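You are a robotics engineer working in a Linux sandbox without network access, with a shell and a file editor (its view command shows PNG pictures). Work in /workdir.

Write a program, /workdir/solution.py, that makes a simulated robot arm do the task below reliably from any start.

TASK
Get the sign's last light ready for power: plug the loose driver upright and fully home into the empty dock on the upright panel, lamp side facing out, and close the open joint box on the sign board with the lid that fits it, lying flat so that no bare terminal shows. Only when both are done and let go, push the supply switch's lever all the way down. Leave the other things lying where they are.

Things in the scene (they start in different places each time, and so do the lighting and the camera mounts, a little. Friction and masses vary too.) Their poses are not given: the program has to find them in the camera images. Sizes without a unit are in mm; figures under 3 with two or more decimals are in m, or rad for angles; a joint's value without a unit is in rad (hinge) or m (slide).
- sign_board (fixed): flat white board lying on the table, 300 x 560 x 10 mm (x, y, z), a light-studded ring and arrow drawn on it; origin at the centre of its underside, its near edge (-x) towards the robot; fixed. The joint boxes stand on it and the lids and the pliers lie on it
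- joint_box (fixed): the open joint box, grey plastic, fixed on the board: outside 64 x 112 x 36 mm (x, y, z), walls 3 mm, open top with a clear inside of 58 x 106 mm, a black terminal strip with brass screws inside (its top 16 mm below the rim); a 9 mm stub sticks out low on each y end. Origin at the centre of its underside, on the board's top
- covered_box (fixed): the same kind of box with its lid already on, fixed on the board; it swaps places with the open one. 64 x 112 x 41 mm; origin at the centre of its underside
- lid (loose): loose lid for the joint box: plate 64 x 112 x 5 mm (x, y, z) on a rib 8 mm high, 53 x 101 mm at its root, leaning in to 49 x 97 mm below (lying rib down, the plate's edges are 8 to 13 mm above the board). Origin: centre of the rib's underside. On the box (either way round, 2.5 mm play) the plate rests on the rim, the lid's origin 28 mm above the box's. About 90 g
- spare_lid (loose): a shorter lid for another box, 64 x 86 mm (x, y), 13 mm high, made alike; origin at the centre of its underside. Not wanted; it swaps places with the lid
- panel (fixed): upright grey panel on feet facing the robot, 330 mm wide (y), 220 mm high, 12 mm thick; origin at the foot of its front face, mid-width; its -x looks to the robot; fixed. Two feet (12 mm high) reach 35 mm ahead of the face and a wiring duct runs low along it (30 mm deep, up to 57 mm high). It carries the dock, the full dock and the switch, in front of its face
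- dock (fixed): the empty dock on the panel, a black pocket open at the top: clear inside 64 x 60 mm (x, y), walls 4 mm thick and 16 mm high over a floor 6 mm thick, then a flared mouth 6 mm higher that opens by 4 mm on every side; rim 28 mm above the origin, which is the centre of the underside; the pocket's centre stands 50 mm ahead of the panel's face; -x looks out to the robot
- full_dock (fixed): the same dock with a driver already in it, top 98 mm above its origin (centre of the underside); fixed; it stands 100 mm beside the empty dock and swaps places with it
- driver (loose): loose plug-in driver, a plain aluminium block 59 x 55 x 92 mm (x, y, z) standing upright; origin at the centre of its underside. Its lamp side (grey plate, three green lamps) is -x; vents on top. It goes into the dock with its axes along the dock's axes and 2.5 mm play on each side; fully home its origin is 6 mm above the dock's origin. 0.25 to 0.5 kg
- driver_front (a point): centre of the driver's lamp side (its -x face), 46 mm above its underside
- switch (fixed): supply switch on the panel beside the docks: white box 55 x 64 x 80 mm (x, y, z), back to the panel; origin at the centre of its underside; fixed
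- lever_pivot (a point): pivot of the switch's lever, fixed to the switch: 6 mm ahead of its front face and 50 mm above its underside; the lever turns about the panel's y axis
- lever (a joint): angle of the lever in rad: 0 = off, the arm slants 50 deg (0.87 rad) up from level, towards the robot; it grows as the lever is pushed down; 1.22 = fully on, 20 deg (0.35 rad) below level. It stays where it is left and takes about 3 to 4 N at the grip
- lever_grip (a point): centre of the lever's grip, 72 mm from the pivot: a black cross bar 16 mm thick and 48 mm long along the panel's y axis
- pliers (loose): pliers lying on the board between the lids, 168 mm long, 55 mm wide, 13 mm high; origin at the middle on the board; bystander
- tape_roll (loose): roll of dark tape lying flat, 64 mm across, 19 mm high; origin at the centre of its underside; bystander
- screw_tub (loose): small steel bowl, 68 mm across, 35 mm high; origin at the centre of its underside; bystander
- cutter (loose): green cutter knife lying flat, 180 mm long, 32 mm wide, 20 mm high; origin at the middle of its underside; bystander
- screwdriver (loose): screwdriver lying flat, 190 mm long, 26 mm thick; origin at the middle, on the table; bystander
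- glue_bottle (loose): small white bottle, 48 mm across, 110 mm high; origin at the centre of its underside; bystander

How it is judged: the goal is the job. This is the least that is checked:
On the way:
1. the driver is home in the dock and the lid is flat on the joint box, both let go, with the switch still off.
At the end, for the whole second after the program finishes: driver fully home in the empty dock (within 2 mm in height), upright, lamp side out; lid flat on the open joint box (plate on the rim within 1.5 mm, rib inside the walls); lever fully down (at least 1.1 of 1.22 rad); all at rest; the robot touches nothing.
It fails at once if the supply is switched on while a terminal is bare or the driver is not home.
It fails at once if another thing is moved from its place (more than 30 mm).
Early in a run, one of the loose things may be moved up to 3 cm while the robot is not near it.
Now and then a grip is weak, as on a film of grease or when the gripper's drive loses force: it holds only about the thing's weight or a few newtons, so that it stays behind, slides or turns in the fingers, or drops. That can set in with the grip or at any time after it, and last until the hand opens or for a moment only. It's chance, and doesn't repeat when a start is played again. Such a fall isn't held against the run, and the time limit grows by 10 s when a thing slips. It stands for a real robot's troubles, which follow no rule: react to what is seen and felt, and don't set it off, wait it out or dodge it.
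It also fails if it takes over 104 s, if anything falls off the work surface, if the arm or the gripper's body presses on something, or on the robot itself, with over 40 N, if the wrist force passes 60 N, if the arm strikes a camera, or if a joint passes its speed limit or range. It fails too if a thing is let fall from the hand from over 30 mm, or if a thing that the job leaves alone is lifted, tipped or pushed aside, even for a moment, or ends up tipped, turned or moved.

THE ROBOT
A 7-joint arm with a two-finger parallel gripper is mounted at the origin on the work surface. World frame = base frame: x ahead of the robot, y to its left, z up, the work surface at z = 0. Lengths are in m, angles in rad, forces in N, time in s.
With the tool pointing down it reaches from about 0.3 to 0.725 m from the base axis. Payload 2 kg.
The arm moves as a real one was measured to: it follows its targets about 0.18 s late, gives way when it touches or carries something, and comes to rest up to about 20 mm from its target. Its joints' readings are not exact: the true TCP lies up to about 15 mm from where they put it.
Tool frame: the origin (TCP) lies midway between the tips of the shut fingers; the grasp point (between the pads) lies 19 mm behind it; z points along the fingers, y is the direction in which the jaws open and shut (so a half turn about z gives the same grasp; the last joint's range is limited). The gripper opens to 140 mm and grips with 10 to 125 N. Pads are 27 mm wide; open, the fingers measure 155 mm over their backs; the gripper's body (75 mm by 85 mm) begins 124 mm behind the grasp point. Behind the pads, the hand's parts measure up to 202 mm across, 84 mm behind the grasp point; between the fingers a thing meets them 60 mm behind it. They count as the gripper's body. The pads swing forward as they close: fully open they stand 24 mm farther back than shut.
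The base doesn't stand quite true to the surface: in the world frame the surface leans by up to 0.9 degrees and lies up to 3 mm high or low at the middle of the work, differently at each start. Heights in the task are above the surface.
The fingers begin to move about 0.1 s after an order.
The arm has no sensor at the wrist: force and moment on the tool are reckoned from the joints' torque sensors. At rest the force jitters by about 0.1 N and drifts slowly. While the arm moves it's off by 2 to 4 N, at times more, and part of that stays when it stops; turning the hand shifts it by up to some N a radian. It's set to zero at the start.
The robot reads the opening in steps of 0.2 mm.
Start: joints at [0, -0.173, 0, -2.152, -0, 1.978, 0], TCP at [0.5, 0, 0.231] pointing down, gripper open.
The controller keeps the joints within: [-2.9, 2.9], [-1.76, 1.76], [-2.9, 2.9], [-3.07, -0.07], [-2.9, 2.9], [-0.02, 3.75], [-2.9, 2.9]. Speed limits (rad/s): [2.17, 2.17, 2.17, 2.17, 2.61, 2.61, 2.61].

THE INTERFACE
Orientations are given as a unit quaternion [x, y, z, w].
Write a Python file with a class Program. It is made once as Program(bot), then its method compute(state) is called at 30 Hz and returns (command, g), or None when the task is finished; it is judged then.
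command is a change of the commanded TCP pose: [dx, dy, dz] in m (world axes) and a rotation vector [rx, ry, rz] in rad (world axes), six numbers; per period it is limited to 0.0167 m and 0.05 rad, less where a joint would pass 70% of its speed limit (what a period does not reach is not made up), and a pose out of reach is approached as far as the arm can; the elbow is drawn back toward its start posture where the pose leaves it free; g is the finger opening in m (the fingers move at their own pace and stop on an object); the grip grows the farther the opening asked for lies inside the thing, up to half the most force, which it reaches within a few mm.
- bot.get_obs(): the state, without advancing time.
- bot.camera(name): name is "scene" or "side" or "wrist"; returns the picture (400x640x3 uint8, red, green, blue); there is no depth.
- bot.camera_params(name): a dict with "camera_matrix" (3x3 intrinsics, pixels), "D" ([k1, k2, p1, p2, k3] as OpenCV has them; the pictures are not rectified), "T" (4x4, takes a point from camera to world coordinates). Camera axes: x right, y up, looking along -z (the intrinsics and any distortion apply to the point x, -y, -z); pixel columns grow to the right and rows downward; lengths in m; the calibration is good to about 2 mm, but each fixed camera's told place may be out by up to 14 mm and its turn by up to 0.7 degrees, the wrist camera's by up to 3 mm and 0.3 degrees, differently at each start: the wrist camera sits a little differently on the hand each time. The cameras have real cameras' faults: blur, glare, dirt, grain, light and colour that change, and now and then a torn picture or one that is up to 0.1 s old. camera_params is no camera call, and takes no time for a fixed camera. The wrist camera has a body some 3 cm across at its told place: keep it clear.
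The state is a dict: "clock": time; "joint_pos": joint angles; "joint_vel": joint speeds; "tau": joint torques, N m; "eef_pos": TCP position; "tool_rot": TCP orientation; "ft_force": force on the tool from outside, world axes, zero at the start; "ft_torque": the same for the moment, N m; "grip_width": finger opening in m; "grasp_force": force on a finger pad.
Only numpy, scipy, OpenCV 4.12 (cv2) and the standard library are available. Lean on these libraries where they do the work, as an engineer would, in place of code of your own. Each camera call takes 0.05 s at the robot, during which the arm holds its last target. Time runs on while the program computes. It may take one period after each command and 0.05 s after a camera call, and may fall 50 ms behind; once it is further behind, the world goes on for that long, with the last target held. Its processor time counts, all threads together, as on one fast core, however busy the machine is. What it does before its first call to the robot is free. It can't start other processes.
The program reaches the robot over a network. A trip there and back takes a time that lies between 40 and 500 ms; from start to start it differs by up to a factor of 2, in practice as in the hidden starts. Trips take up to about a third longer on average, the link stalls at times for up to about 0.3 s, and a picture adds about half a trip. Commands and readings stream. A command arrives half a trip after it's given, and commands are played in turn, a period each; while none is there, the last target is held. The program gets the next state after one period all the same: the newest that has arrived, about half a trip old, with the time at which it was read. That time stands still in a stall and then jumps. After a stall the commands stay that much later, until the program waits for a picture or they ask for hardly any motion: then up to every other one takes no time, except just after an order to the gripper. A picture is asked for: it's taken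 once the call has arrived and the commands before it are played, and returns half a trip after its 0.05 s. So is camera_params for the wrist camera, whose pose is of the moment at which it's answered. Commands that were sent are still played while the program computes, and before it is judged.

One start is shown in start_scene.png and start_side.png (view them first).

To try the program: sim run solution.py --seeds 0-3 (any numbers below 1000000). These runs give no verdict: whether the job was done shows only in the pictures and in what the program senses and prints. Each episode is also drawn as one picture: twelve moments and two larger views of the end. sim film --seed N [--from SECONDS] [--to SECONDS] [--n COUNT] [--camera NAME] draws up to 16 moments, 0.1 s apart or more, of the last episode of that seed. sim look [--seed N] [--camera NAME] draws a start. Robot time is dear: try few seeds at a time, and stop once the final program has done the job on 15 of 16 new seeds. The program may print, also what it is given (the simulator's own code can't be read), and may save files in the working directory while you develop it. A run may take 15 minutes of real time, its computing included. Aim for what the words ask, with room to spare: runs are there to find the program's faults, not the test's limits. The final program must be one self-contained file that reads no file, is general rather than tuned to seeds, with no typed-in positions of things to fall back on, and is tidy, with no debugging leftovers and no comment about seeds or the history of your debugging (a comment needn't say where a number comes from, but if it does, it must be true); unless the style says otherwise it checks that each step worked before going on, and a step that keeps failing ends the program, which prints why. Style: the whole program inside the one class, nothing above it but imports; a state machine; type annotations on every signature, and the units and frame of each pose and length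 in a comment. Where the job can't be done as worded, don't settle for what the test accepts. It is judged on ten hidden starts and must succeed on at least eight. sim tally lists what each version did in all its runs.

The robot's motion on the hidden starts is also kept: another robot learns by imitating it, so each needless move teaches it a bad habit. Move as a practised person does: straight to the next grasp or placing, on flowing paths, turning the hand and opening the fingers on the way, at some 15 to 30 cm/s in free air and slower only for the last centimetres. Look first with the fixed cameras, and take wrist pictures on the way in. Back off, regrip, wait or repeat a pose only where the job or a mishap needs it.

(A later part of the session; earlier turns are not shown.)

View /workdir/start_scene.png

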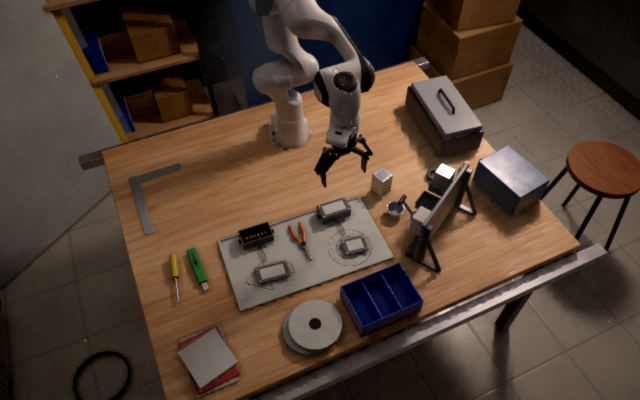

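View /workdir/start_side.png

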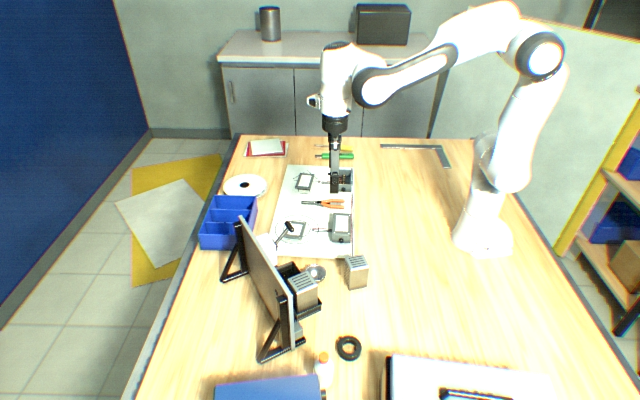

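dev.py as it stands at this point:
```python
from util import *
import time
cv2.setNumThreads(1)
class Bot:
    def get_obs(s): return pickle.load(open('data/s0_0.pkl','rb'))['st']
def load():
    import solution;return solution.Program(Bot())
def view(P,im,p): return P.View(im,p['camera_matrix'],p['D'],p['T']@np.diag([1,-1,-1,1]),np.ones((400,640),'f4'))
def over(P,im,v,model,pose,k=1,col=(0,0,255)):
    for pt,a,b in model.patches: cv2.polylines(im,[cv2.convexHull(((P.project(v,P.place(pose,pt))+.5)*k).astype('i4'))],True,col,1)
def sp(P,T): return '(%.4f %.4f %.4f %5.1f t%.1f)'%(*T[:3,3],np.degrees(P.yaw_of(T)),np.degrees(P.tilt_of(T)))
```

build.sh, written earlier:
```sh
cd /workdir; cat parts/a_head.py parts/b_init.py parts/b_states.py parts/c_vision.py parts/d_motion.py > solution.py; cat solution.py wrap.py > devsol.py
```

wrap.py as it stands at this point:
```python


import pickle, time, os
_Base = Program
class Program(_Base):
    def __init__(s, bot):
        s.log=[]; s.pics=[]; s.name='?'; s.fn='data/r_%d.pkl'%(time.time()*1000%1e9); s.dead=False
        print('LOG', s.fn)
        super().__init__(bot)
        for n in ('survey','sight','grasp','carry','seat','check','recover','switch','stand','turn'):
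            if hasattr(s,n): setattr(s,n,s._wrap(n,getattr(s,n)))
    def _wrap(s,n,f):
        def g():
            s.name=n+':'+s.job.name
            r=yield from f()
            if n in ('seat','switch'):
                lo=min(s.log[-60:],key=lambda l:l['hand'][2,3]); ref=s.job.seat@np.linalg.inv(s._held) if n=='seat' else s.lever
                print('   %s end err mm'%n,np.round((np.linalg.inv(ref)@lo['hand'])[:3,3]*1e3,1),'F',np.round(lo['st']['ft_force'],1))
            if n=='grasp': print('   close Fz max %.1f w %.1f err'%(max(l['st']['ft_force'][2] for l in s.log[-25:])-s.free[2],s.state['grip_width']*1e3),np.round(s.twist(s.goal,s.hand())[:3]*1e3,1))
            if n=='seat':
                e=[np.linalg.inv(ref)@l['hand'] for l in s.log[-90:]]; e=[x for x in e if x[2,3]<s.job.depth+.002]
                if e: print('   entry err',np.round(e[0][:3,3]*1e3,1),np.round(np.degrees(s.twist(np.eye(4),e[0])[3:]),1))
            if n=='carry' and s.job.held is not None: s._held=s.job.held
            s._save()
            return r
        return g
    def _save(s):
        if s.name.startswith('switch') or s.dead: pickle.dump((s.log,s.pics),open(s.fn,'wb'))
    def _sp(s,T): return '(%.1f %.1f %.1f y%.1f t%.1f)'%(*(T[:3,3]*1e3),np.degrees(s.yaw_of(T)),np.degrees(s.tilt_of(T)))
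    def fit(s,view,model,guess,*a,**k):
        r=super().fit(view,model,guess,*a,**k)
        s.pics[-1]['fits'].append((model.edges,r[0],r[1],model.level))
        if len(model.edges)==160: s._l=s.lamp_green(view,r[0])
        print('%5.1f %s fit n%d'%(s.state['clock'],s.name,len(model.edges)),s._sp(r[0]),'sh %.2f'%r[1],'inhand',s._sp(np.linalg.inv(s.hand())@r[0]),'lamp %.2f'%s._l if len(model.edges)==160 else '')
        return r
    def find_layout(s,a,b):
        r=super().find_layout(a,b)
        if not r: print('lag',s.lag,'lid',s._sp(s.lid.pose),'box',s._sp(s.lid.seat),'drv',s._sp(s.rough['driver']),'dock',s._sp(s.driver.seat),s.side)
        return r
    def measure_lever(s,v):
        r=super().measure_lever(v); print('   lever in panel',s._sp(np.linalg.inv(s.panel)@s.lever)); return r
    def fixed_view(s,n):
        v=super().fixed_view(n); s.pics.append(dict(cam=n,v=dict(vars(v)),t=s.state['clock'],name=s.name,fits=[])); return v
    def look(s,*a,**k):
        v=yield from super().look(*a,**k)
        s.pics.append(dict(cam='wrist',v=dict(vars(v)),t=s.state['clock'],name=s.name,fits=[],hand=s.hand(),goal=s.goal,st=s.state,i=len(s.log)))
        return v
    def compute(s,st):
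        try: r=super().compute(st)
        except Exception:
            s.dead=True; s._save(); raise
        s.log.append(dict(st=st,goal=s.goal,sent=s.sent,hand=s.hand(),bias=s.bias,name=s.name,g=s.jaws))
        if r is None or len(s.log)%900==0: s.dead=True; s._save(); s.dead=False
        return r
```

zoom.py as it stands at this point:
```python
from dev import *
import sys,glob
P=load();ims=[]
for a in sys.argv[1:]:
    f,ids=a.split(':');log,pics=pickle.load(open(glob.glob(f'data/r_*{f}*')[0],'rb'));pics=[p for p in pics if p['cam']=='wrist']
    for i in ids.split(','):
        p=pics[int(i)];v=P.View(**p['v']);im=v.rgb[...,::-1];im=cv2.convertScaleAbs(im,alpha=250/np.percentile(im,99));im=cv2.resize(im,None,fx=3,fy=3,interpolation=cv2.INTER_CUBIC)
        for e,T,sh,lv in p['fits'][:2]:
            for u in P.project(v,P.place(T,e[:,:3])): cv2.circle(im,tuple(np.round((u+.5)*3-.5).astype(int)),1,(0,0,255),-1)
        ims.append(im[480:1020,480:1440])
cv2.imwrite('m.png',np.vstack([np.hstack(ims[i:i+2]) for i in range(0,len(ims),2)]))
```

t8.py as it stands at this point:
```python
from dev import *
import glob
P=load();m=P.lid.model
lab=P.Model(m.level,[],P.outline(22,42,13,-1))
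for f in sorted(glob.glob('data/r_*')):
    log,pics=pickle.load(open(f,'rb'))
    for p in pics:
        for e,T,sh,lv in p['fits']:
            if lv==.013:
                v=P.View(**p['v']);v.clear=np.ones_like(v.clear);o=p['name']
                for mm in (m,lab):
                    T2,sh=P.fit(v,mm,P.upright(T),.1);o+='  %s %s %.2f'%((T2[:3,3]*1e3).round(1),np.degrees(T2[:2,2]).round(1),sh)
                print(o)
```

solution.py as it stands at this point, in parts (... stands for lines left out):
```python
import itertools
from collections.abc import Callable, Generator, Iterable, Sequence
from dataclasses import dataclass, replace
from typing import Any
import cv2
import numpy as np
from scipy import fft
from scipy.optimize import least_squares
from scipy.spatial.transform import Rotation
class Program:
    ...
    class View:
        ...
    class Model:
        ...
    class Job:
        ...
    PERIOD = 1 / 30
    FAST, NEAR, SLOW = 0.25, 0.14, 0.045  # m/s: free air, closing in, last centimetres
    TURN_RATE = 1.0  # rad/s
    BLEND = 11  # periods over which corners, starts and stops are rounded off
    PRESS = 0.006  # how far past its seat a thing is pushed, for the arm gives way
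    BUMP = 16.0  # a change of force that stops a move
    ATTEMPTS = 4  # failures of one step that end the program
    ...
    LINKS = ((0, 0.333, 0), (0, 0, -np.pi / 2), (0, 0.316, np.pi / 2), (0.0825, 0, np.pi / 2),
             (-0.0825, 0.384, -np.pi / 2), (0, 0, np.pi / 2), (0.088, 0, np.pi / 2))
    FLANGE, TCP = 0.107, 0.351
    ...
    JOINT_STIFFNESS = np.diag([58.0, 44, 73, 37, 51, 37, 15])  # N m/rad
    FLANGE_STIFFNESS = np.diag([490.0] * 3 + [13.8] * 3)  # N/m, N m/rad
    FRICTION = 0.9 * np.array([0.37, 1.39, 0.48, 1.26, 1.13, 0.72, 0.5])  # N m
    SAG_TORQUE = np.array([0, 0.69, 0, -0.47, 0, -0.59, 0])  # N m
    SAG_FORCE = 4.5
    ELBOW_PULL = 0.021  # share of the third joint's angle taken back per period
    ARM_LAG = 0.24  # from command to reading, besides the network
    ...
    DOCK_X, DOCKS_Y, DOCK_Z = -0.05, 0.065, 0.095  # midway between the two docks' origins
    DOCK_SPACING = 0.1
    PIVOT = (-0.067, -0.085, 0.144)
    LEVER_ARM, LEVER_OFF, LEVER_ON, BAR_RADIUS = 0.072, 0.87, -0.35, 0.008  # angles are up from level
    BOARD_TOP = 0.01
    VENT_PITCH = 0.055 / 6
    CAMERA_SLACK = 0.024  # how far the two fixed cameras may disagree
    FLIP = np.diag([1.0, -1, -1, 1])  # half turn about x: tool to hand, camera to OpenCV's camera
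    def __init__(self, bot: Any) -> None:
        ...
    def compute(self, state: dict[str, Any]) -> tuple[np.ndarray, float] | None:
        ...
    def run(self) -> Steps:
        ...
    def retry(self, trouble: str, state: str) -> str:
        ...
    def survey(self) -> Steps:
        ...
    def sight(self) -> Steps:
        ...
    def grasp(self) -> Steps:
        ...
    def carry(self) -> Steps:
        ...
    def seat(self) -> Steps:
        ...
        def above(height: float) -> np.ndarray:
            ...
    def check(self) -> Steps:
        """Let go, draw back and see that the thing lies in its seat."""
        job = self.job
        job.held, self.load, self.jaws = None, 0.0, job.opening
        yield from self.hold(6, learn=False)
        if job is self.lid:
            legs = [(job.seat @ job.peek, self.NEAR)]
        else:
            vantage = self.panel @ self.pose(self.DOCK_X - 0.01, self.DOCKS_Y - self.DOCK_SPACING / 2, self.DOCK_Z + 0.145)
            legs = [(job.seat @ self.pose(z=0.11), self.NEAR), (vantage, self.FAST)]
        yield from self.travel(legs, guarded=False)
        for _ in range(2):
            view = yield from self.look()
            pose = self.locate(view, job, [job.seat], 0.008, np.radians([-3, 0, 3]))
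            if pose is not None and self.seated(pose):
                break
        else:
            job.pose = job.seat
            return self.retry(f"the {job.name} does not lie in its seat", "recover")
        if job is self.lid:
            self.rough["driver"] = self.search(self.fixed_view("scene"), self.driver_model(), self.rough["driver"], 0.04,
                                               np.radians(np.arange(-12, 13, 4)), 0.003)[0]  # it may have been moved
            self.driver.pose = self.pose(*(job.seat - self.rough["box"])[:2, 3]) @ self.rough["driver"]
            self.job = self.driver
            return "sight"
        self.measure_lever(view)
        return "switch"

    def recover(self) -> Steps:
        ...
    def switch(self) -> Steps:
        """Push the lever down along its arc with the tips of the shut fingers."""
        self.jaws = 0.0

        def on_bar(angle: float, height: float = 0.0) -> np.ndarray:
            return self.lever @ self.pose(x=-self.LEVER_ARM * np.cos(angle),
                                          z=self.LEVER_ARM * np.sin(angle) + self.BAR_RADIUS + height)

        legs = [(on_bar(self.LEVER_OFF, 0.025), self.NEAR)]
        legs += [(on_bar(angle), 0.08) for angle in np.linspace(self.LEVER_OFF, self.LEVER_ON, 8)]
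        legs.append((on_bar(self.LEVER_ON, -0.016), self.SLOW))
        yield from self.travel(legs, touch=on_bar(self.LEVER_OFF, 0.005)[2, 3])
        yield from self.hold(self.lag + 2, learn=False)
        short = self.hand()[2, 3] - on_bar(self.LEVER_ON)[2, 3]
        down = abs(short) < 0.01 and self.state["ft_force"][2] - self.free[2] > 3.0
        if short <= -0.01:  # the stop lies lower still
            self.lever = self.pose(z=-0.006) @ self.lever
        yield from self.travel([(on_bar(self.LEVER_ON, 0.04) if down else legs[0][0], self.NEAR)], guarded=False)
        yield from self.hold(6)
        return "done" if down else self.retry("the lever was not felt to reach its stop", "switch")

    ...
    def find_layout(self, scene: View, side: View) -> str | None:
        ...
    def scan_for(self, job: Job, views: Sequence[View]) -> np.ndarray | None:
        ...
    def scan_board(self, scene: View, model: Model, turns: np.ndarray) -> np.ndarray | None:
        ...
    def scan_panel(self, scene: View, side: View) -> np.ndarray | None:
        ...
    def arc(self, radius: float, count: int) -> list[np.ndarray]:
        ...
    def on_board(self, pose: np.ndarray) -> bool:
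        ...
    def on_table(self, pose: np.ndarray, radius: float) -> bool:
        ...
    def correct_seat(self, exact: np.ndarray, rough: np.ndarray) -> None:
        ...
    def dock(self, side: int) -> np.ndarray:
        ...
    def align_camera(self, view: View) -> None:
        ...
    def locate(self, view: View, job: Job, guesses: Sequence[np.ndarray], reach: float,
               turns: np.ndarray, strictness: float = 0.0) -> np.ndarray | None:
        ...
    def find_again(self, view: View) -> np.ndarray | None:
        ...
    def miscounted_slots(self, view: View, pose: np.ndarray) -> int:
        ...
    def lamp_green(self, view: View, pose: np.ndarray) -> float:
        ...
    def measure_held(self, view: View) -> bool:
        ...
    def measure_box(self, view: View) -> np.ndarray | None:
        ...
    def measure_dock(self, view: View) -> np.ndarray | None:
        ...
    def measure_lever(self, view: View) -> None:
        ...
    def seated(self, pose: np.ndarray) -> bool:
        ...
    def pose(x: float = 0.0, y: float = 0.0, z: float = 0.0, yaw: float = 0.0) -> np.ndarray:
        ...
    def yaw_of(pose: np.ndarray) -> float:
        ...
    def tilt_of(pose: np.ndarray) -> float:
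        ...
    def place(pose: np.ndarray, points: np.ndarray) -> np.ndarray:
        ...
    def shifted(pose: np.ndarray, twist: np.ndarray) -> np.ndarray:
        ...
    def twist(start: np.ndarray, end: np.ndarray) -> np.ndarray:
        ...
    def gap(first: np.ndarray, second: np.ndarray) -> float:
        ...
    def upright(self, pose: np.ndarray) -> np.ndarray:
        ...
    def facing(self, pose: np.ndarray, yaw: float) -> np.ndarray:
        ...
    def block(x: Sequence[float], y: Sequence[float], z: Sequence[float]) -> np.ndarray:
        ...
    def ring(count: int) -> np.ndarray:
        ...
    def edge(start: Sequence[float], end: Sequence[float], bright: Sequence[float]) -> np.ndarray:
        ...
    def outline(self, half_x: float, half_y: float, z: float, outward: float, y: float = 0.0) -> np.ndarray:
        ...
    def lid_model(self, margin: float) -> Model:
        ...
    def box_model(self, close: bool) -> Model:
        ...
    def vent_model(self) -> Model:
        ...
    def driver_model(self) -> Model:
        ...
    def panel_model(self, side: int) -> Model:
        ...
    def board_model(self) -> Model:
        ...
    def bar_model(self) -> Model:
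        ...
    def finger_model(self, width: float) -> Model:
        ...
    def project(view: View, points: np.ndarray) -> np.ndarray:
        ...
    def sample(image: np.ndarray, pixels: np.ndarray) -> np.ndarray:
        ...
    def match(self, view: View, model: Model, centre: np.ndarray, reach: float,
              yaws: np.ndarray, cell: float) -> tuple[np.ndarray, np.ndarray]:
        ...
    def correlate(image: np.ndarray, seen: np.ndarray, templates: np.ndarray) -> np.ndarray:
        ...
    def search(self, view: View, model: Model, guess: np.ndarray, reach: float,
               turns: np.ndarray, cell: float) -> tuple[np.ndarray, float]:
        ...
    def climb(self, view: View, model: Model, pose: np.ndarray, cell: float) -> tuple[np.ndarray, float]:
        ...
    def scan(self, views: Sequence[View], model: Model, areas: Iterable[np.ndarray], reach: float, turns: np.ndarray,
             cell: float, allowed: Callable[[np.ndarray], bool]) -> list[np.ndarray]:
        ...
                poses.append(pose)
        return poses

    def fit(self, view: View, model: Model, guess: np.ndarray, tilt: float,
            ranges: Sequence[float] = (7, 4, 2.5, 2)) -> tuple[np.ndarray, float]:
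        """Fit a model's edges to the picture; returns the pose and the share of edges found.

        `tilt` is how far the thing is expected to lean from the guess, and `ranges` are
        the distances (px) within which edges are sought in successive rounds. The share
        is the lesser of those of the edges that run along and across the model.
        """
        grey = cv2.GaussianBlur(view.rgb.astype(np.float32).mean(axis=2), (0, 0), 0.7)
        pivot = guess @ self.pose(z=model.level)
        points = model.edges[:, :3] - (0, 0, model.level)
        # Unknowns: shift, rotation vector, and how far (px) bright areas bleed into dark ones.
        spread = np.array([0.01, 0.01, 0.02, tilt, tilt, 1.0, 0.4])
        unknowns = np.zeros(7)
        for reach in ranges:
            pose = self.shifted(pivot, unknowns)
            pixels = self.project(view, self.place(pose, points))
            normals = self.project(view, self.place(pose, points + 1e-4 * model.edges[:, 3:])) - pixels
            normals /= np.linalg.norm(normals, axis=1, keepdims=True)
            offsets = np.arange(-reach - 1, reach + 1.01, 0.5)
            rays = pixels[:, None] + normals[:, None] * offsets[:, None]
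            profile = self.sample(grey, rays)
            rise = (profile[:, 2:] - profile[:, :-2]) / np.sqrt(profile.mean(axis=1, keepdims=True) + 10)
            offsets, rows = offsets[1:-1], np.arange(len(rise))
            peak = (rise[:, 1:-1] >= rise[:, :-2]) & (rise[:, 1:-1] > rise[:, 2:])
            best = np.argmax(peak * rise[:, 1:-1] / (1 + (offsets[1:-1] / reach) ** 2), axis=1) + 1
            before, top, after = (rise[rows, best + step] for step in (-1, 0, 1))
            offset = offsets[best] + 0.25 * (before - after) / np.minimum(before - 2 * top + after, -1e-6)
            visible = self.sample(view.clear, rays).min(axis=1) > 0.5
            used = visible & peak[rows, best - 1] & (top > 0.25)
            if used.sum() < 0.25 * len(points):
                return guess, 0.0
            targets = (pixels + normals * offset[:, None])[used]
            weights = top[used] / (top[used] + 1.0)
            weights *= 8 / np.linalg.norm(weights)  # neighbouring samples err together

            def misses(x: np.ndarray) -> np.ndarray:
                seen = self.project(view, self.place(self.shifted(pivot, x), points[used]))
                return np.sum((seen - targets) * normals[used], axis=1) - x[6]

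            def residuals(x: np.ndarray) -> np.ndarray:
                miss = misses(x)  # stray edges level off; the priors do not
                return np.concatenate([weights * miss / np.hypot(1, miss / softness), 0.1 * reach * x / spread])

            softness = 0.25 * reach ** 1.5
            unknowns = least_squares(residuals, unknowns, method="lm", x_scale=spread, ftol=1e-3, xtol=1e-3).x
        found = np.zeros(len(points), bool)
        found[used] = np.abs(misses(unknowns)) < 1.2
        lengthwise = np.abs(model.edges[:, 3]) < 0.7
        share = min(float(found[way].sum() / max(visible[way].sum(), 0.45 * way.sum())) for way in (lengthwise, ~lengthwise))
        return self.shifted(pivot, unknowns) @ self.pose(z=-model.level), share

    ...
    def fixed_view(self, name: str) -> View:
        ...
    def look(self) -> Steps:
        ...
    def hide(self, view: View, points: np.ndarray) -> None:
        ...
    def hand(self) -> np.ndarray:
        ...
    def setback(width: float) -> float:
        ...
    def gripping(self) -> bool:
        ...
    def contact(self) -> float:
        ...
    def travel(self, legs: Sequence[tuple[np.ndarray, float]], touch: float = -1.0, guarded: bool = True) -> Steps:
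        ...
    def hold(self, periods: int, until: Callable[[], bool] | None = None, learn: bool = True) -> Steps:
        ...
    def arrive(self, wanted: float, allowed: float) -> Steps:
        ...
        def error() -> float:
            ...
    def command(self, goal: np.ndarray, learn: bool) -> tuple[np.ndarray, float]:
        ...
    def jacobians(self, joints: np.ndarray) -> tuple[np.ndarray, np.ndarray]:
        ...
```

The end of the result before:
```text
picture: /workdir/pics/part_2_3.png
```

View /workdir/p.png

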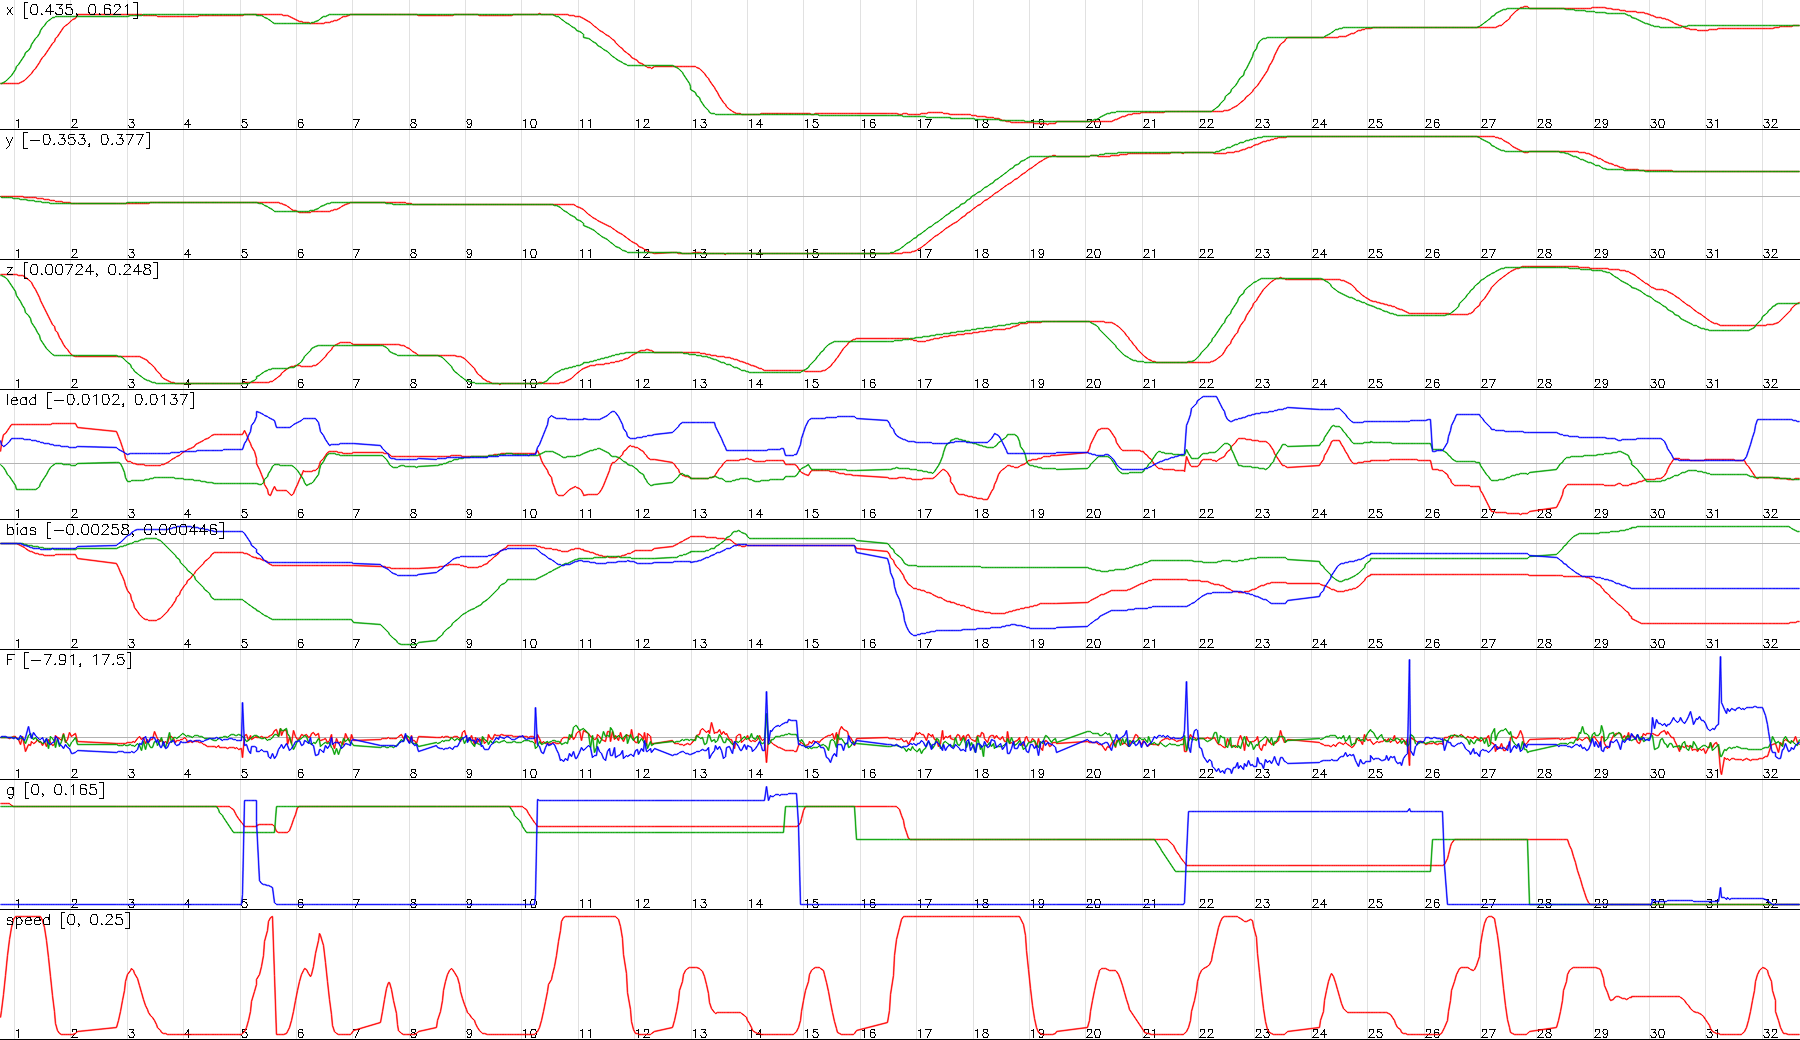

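```bash
cd /workdir && cat > e1.py <<'E'
from ed import *
between('b_states','''        if job is self.lid:
            legs = [(job.seat @ job.peek, self.NEAR)]''','''        for _ in range(2):''','''        yield from self.travel([(job.seat @ job.peek, self.NEAR)], guarded=False)
''')
sub('b_states',("legs = [(on_bar(self.LEVER_OFF, 0.025), self.NEAR)]","legs = [(on_bar(self.LEVER_OFF, 0.03), self.FAST), (on_bar(self.LEVER_OFF, 0.012), self.NEAR)]"))
E
cat ed.py; python3 e1.py; sed -i 's/for l in s.log\[-90:\]\]; e=/for l in s.log[-90:] if l["name"].startswith("seat")]; e=/' wrap.py; sh build.sh; grep -n "def check" -A24 solution.py
cat > l1.py <<'E'
from dev import *
import glob
P=load()
for fn in sorted(glob.glob('data/r_*')):
    log,pics=pickle.load(open(fn,'rb'));out=[]
    for p in pics:
        if p['cam']!='wrist' or not p['name'].endswith('driver') or p['name'][:5] not in('sight','carry'): continue
        v=P.View(**p['v'])
        for e,T,sh,lv in p['fits'][:1]:
            if len(e)==160 and sh>.6:
                # blank: the top face mapped into the lamp face position
                R=T@P.pose(z=.092)@P.shifted(np.eye(4),np.array([0,0,0,0,np.pi/2,0]))@P.pose(x=.0305,z=-.065)
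                out.append('%s %.2f/%.2f'%(p['name'][:5],P.lamp_green(v,T),P.lamp_green(v,R)))
    print(fn,out)
E
python3 l1.py; python3 zoom.py 220471582:1,2 220470499:1,2 220470488:1,2
```

View /workdir/m.png

```text
def sub(f,*pairs):
    f='/workdir/parts/'+f+'.py' if '.' not in f else f
    s=open(f).read()
    for a,b in pairs:
        assert a in s,a
        s=s.replace(a,b)
    open(f,'w').write(s)
def between(f,a,b,new):
    f='/workdir/parts/'+f+'.py';s=open(f).read();i=s.index(a);j=s.index(b,i);open(f,'w').write(s[:i]+new+s[j:])
251:    def check(self) -> Steps:
252-        """Let go, draw back and see that the thing lies in its seat."""
253-        job = self.job
254-        job.held, self.load, self.jaws = None, 0.0, job.opening
255-        yield from self.hold(6, learn=False)
256-        yield from self.travel([(job.seat @ job.peek, self.NEAR)], guarded=False)
257-        for _ in range(2):
258-            view = yield from self.look()
259-            pose = self.locate(view, job, [job.seat], 0.008, np.radians([-3, 0, 3]))
260-            if pose is not None and self.seated(pose):
261-                break
262-        else:
263-            job.pose = job.seat
264-            return self.retry(f"the {job.name} does not lie in its seat", "recover")
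265-        if job is self.lid:
266-            self.rough["driver"] = self.search(self.fixed_view("scene"), self.driver_model(), self.rough["driver"], 0.04,
267-                                               np.radians(np.arange(-12, 13, 4)), 0.003)[0]  # it may have been moved
268-            self.driver.pose = self.pose(*(job.seat - self.rough["box"])[:2, 3]) @ self.rough["driver"]
269-            self.job = self.driver
270-            return "sight"
271-        self.measure_lever(view)
272-        return "switch"
273-
274-    def recover(self) -> Steps:
275-        """Open the jaws, rise, and look round for a thing that was missed, lost or badly placed."""
data/r_219768819.pkl []
data/r_220015784.pkl []
data/r_220016339.pkl []
data/r_220017231.pkl []
data/r_220017237.pkl []
data/r_220470488.pkl ['sight 0.08/0.02', 'carry 0.12/0.01']
data/r_220470499.pkl ['sight 0.29/0.09', 'carry 0.32/0.12']
data/r_220470797.pkl ['sight 0.13/0.01', 'carry 0.19/0.01']
data/r_220471582.pkl ['sight 0.08/0.01', 'carry 0.19/0.03']
```

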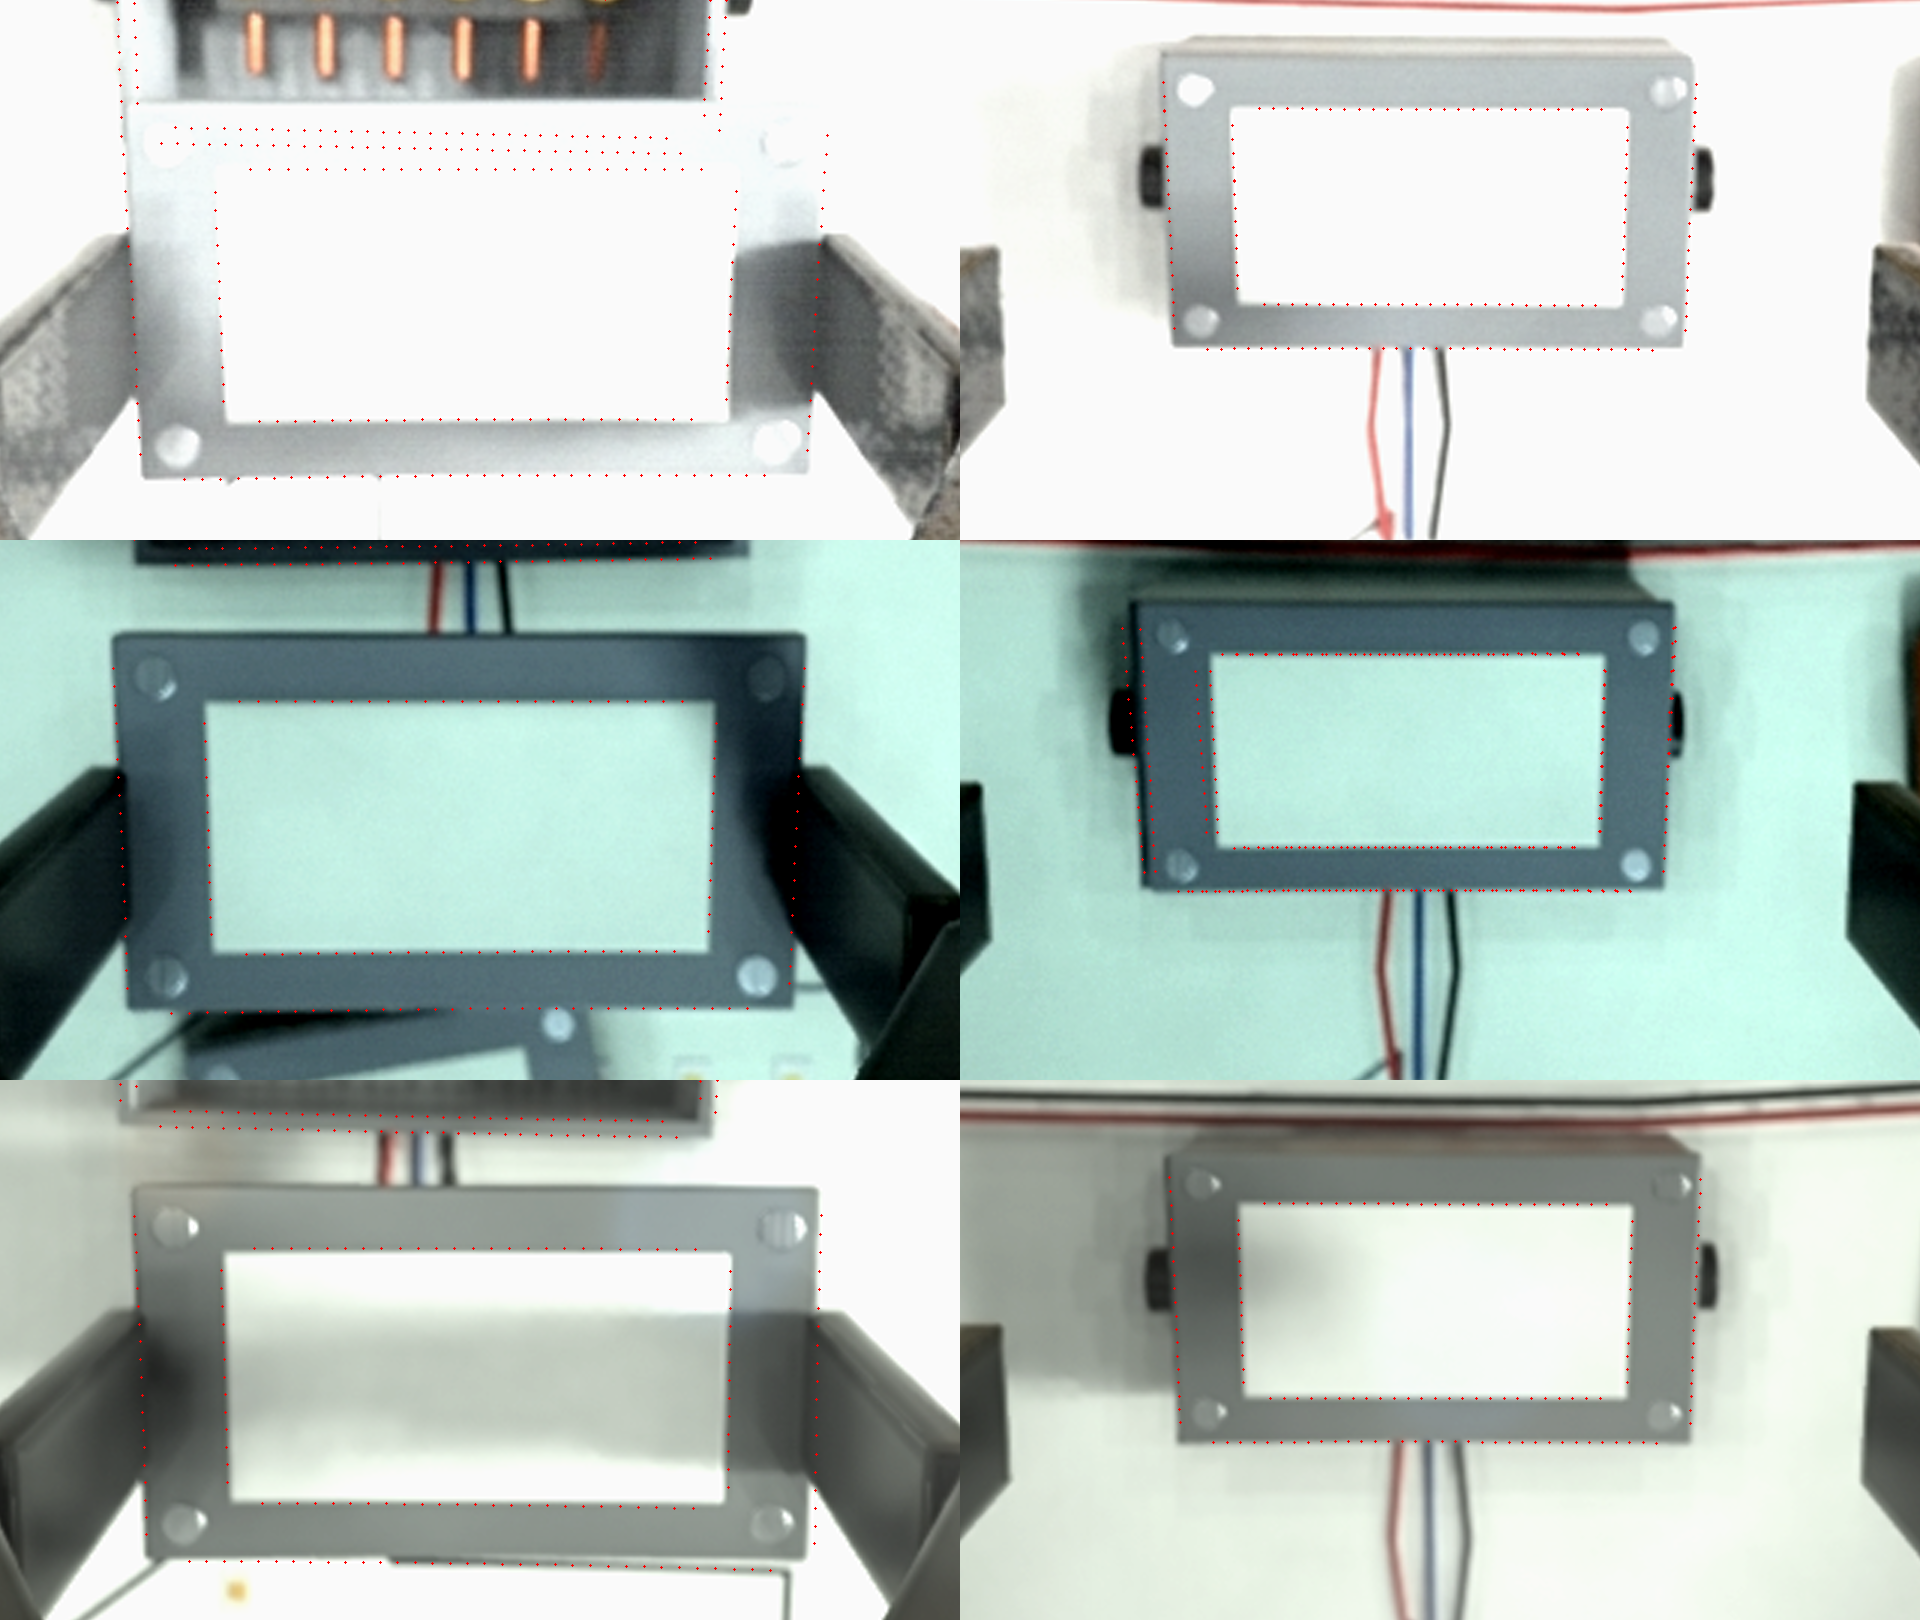

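```bash
cd /workdir && sed -e 's/ims.append(im\[480:1020,480:1440\])/ims.append(im[120:660,480:1440])/' zoom.py > zoomb.py && python3 zoomb.py 220471582:1 220470499:1 220470488:1 220470797:3; cat reg2.py
```

View /workdir/m.png

```text
from dev import *
import glob,sys
from multiprocessing import Pool
P=load();rng=np.random.default_rng(0);rad=np.radians
def jit(T,xy,z,yaw): return P.pose(*rng.uniform(-xy,xy,2),rng.uniform(-z,z))@T@P.pose(yaw=rad(rng.uniform(-yaw,yaw)))
def rep(name,res,lv,hand):
    ok=[r for r in res if r is not None]
    if not ok: return f'  {name} NONE'
    X=np.array([np.r_[(np.linalg.inv(hand)@r@P.pose(z=lv))[:3,3]*1e3-[0,0,lv*1e3],np.degrees(P.yaw_of(r)),np.degrees(r[:2,2])] for r in ok]);m=np.median(X,0);d=np.abs(X-m).max(0)
    return f'  {name} {len(ok)}/{len(res)} {m.round(1)} dev {d[:4].round(1)} sh {min(SH[-len(res):]):.2f}'+(' <<<<' if d[:3].max()>1.5 or len(ok)<len(res) else '')
SH=[];_f=P.fit
def fit(*a,**k):
    r=_f(*a,**k);SH.append(r[1]);return r
P.fit=fit
def one(f):
    log,pics=pickle.load(open(f,'rb'));o=[f];seen=set();N=5
    vs=[P.View(**p['v']) for p in pics[:2]];P.find_layout(*vs)
    for p in pics[2:]:
        if p['cam']!='wrist' or p['name'] in seen: continue
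        seen.add(p['name']);v=P.View(**p['v']);h=p['hand'];st,j=p['name'].split(':');job=P.job=getattr(P,j);P.state=p['st'];lv=job.model.level
        if st=='sight':
            if j=='lid':
                a,s=_f(P.View(v.rgb,v.matrix,v.distortion,v.pose,v.clear*0+1),P.finger_model(p['st']['grip_width']),h,.003,(14,8,4,2.5,2));o.append(f'  fingers {((np.linalg.inv(h)@a)[:3,3]*1e3).round(1)} {s:.2f}')
            g=P.upright(h@np.linalg.inv(job.peek));o.append(rep(p['name'],[P.locate(v,job,[jit(g,.01,.01,8)],.07,rad(np.arange(-25,26,5))) for _ in range(N)],lv,h))
        if st=='check':
            g=[x for x in p['fits']][-1][1];o.append(rep(p['name'],[P.locate(v,job,[jit(g,.003,.004,1)],.008,rad([-3,0,3])) for _ in range(N)],lv,h))
        if st=='carry':
            v2=P.View(v.rgb,v.matrix,v.distortion,v.pose,v.clear.copy());cv2.rectangle(v2.clear,*(((205,150),(435,330)) if j=='lid' else ((262,150),(380,340))),1,-1)
            o.append(rep('held:'+j,[P.locate(v2,job,[jit(h@np.linalg.inv(job.grip),.003,.003,1)],.012,rad([-3,0,3])) for _ in range(N)],lv,h))
            P.hide(v,P.place(h@np.linalg.inv(job.grip),job.body));res=[]
            for _ in range(N):
                job.seat=jit(h@np.linalg.inv(job.grip)@np.linalg.inv(job.standoff),.008,.005,2);job.seat=P.upright(job.seat)
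                res.append(P.measure_box(v) if j=='lid' else P.measure_dock(v))
            o.append(rep('seat:'+j,res,0,h))
    return '\n'.join(o)
fs=sorted(glob.glob('data/r_*'))
fs=[f for f in fs if any(a in f for a in sys.argv[1:])] if sys.argv[1:] else fs
with Pool(4) as pool: print('\n'.join(pool.map(one,fs)))
```

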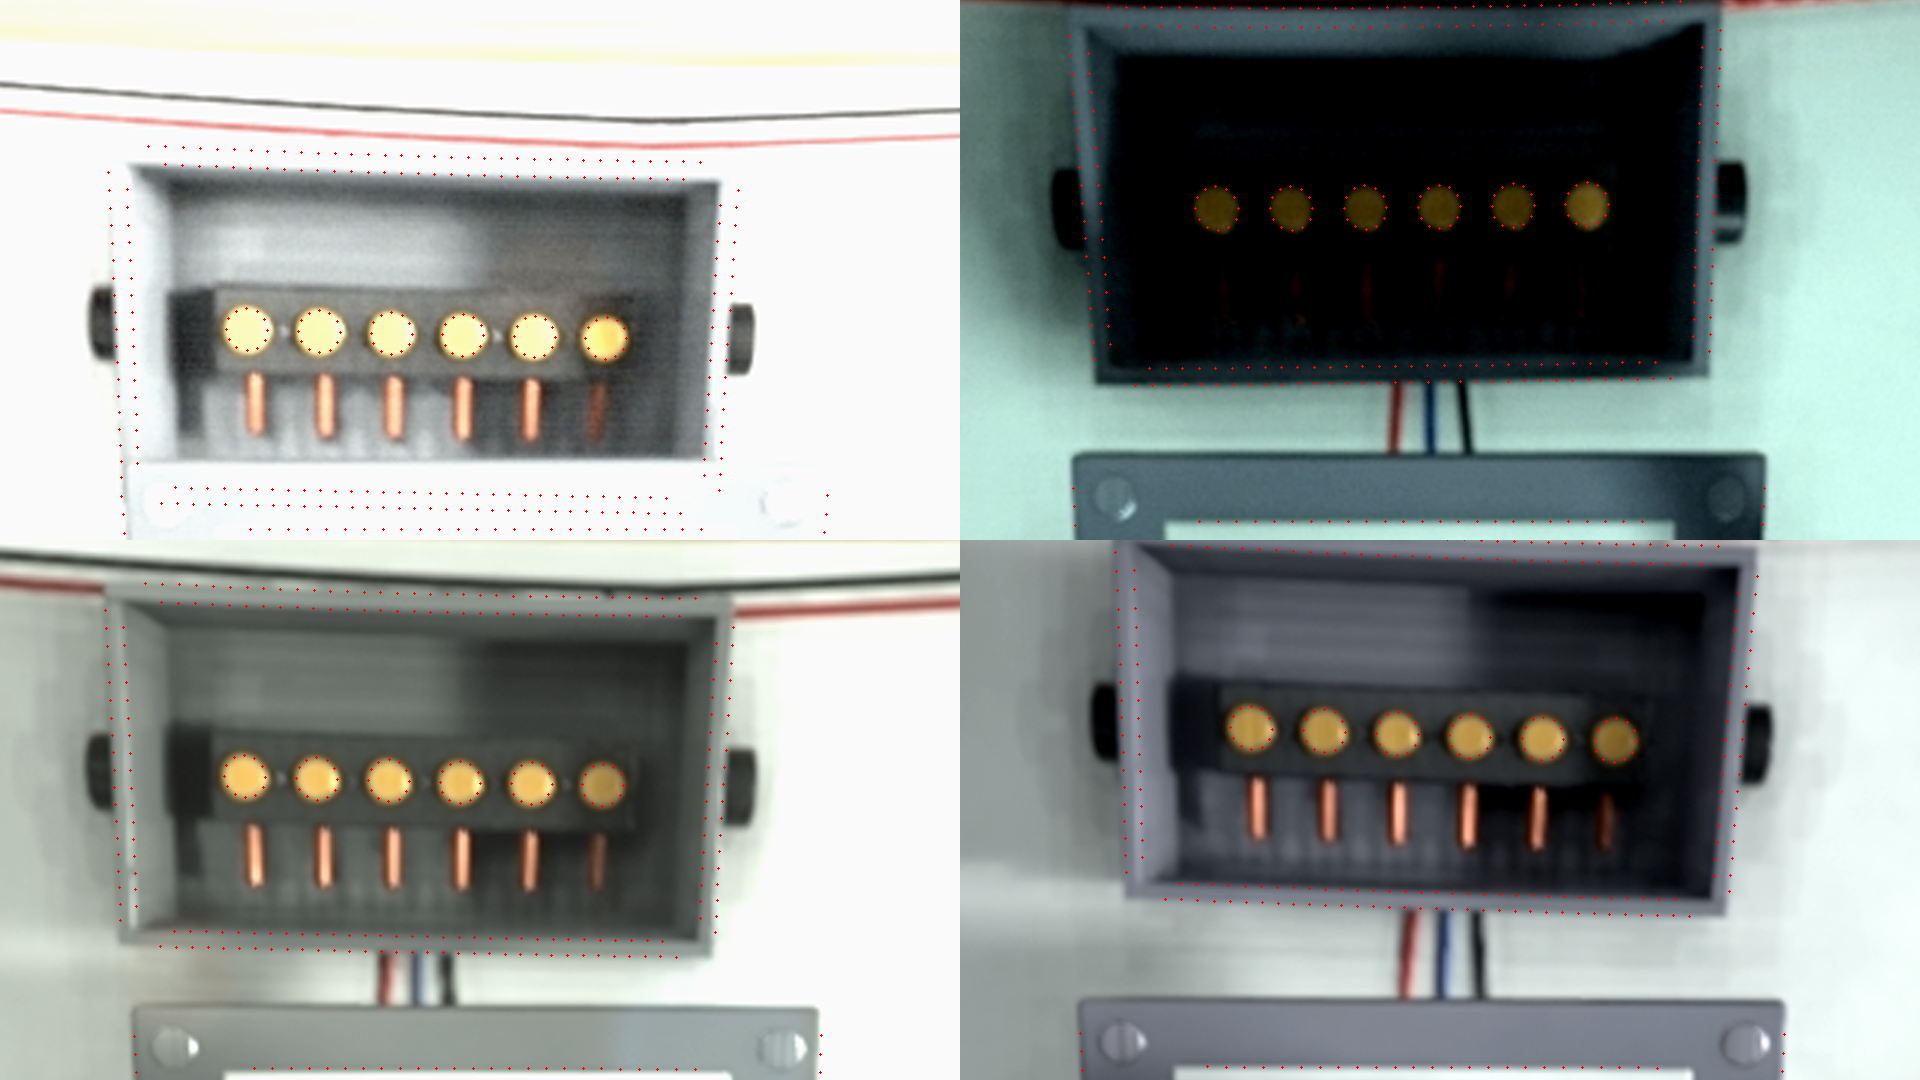

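```bash
cd /workdir && python3 - <<'E'
from ed import *
sub('c_vision',
("spread = np.array([0.01, 0.01, 0.02, tilt, tilt, 1.0, 0.4])","spread = np.array([0.01, 0.01, 0.02, 0.003, tilt, 1.0, 0.4])"),
("pose = self.shifted(pivot, unknowns)\n","pose = pivot @ self.shifted(np.eye(4), unknowns)\n"),
("self.place(self.shifted(pivot, x), points[used])","self.place(pivot @ self.shifted(np.eye(4), x), points[used])"),
("return self.shifted(pivot, unknowns) @ self.pose(z=-model.level), share","return pivot @ self.shifted(np.eye(4), unknowns) @ self.pose(z=-model.level), share"),
("# Unknowns: shift, rotation vector, and how","# Unknowns: shift and rotation vector in the thing's axes, and how"),
("`tilt` is how far the thing is expected to lean from the guess, and `ranges` are\n        the distances","`tilt` is how far the thing is expected to lean from the guess about its y axis,\n        which is how it can turn between the pads, and `ranges` are the distances"))
E
sh build.sh; cat > c1.py <<'E'
from dev import *
import glob
P=load()
for fn in sorted(glob.glob('data/r_*')):
    log,pics=pickle.load(open(fn,'rb'))
    for p in pics:
        if p['cam']!='wrist': continue
        v=P.View(**p['v'])
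        for e,T,sh,lv in p['fits']:
            if len(e)==276 and sh>.4 and abs(lv-.036)<1e-6:
                T=P.upright(T);o=[]
                for m in (e[:-72][:len(P.outline(32,56,36,1))],e[:-72][len(P.outline(32,56,36,1)):],e[-72:],e):
                    r,s=P.fit(v,P.Model(.036,'',[],m),T,.003,(3,2.5,2,2));o.append('%s %.2f'%((np.linalg.inv(T)@r)[:3,3].round(4)*1e3,s))
                print(fn[-10:],'box',*o)
        if p['name'].endswith('lid'):
          if p['name'].startswith('carry'): cv2.rectangle(v.clear,(205,190),(435,330),1,-1)
          for e,T,sh,lv in p['fits'][:2]:
            if len(e)==148 and sh>.4:
                T=P.upright(T);o=[];n=len(P.outline(21.8,42,13,-1))
                for m in (e[-n:],e):
                    r,s=P.fit(v,P.Model(.013,'',[],m),T,.008);o.append('%s %s %.2f'%((np.linalg.inv(T)@r)[:3,3].round(4)*1e3,np.degrees(P.twist(T,r)[3:]).round(1),s))
                print(fn[-10:],'     ',p['name'],*o);break
E
python3 c1.py
```

```text
768819.pkl       sight:lid [-1.8 -1.3  1.5] [-0.3 -0.1  0.2] 1.00 [-1.  -1.4 -1.6] [-0.6  1.3  0.3] 0.69
768819.pkl       carry:lid [0.  0.1 0.6] [-0.1  0.1  0.1] 1.00 [ 0.1  0.1 -0.2] [-0.3  0.8  0.2] 0.78
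768819.pkl       check:lid [ 1.6  0.9 -2.9] [-0.2  0.   0.4] 1.00 [ 1.9  0.8 -5.5] [-0.1  1.   0.5] 0.64
015784.pkl       sight:lid [-0.3  0.1  0.5] [-0.1 -0.3  0.2] 1.00 [-0.1  0.1  0.1] [-0.3 -0.7  0.2] 0.70
015784.pkl       carry:lid [0.1 0.1 0.2] [-0.2 -0.4 -0. ] 1.00 [ 0.1  0.  -0.3] [-0.1  0.1  0.1] 0.81
015784.pkl       check:lid [-0.5  0.3  0.6] [-0.2 -0.2  0.3] 1.00 [-0.2  0.2  0.4] [-0.3 -1.   0.4] 0.61
016339.pkl       sight:lid [-0.2  0.2  2. ] [-0.1  0.   0.1] 1.00 [0. 0. 0.] [-0.4  1.1  0.1] 0.72
016339.pkl       carry:lid [0.  0.  0.3] [-0.1 -0.  -0. ] 1.00 [ 0.   0.  -0.1] [-0.1  0.6  0.1] 0.68
016339.pkl       check:lid [ 0.2  0.4 -0.7] [-0.   0.1  0.7] 1.00 [ 0.4  0.3 -1. ] [-0.3 -0.3  0.6] 0.59
017231.pkl       sight:lid [ 0.8  0.7 -4.2] [-0.2 -0.1  1.1] 1.00 [ 1.   0.6 -6.3] [0.1 1.3 1.1] 0.44
017231.pkl       sight:lid [ 2.2 -0.  -4.5] [-0.2 -0.2 -0.2] 1.00 [ 2.6 -0.4 -6.9] [ 0.   1.2 -0.2] 0.42
017231.pkl       sight:lid [  3.    2.3 -12.5] [-0.1 -0.  -0.3] 1.00 [  2.9   2.4 -14.6] [ 0.3  1.5 -0.2] 0.66
017231.pkl       sight:lid [  4.1   2.1 -10.7] [-0.1 -0.  -0.1] 1.00 [  4.1   2.2 -12.5] [ 0.3  1.6 -0. ] 0.66
017237.pkl       sight:lid [-0.9  0.4  3.5] [-0.  -0.6 -0. ] 1.00 [ 0.1  0.  -0.3] [-0.2  0.7  0. ] 0.70
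470488.pkl       sight:lid [ 1.3 -0.6  1.4] [-0.1  0.   0.1] 1.00 [ 1.6 -0.8 -0.7] [-0.4  1.2  0.1] 0.72
470488.pkl box [-0.  -0.4  2.1] 0.63 [-0.2  0.3 -0.7] 1.00 [ 0.   0.2 -0.5] 1.00 [0.1 0.3 0.2] 0.73
470488.pkl       carry:lid [ 0.5 -0.3 -3. ] [ 0.1 -0.2 -0.6] 1.00 [ 0.3 -0.2 -3.1] [-0.1  0.3 -0.5] 0.69
470488.pkl       check:lid [-0.2  0.1  1.1] [-0.1  0.1  0.1] 1.00 [ 0.1  0.1 -0.3] [-0.1  0.8  0.3] 0.62
470499.pkl       sight:lid [ 0.8 -3.4  1.9] [-0.2 -0.1  0.2] 1.00 [ 1.1 -3.5 -0.1] [0.1 1.4 0.2] 0.45
470499.pkl box [-0.7  0.1 -2.4] 0.47 [-1.3  0.3  1.1] 0.47 [0.3 0.2 0.2] 1.00 [0.3 0.2 0.1] 0.46
470499.pkl       carry:lid [0.  0.2 1.1] [-0.1  0.3  0.3] 1.00 [ 0.1  0.2 -0.4] [-0.2  2.   0.4] 0.74
470499.pkl       check:lid [ 0.1 -0.1  1.5] [-0.1  0.2 -0.1] 1.00 [ 0.2 -0.1 -0.5] [-0.2  2.2  0. ] 0.62
470797.pkl       sight:lid [-0.8 -1.5  1.8] [-0.1 -0.3  0.2] 1.00 [-0.5 -1.5  1.2] [-0.3 -0.8  0.2] 0.70
470797.pkl       recover:lid [-0.1  0.1  0.4] [-0.1 -0.3 -0. ] 1.00 [-0.  0.  0.] [-0.1 -0.3  0.1] 0.70
470797.pkl       sight:lid [-0.2  0.   0.4] [-0.1 -0.5  0. ] 1.00 [-0.1 -0.   0.1] [-0.1 -0.7  0. ] 0.70
470797.pkl box [-0.7 -0.3  1.6] 0.50 [-0.9  0.5 -1. ] 1.00 [-0.5  0.4  0.3] 1.00 [-0.5  0.4  0.3] 0.77
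470797.pkl       carry:lid [ 0.1  0.1 -0.2] [-0.2 -0.4  0. ] 1.00 [ 0.2  0.1 -0.4] [-0.2 -0.4  0.1] 0.83
470797.pkl       check:lid [-0.2  0.2  1.1] [-0.2 -0.1  0.2] 1.00 [ 0.   0.1 -0.1] [-0.2  0.2  0.3] 0.62
471582.pkl       sight:lid [ 0.2 -0.5  5.5] [-0.1 -0.6  0. ] 1.00 [ 1.3 -0.9  1.8] [-0.2  0.7  0.1] 0.70
471582.pkl box [-0.  0.  0.] 0.00 [ 0.   0.6 -4.2] 0.59 [ 0.1  0.1 -1.8] 1.00 [0.1 0.2 0. ] 0.51
471582.pkl       carry:lid [0.4 0.2 0.3] [-0.   0.6  0.5] 0.50 [ 0.6  0.2 -1.4] [0.1 0.7 0.6] 0.46
471582.pkl       check:lid [-0.3  0.2  1.8] [0.2 0.2 0.2] 1.00 [ 0.1  0.  -0.1] [-0.   0.6  0.1] 0.64
```

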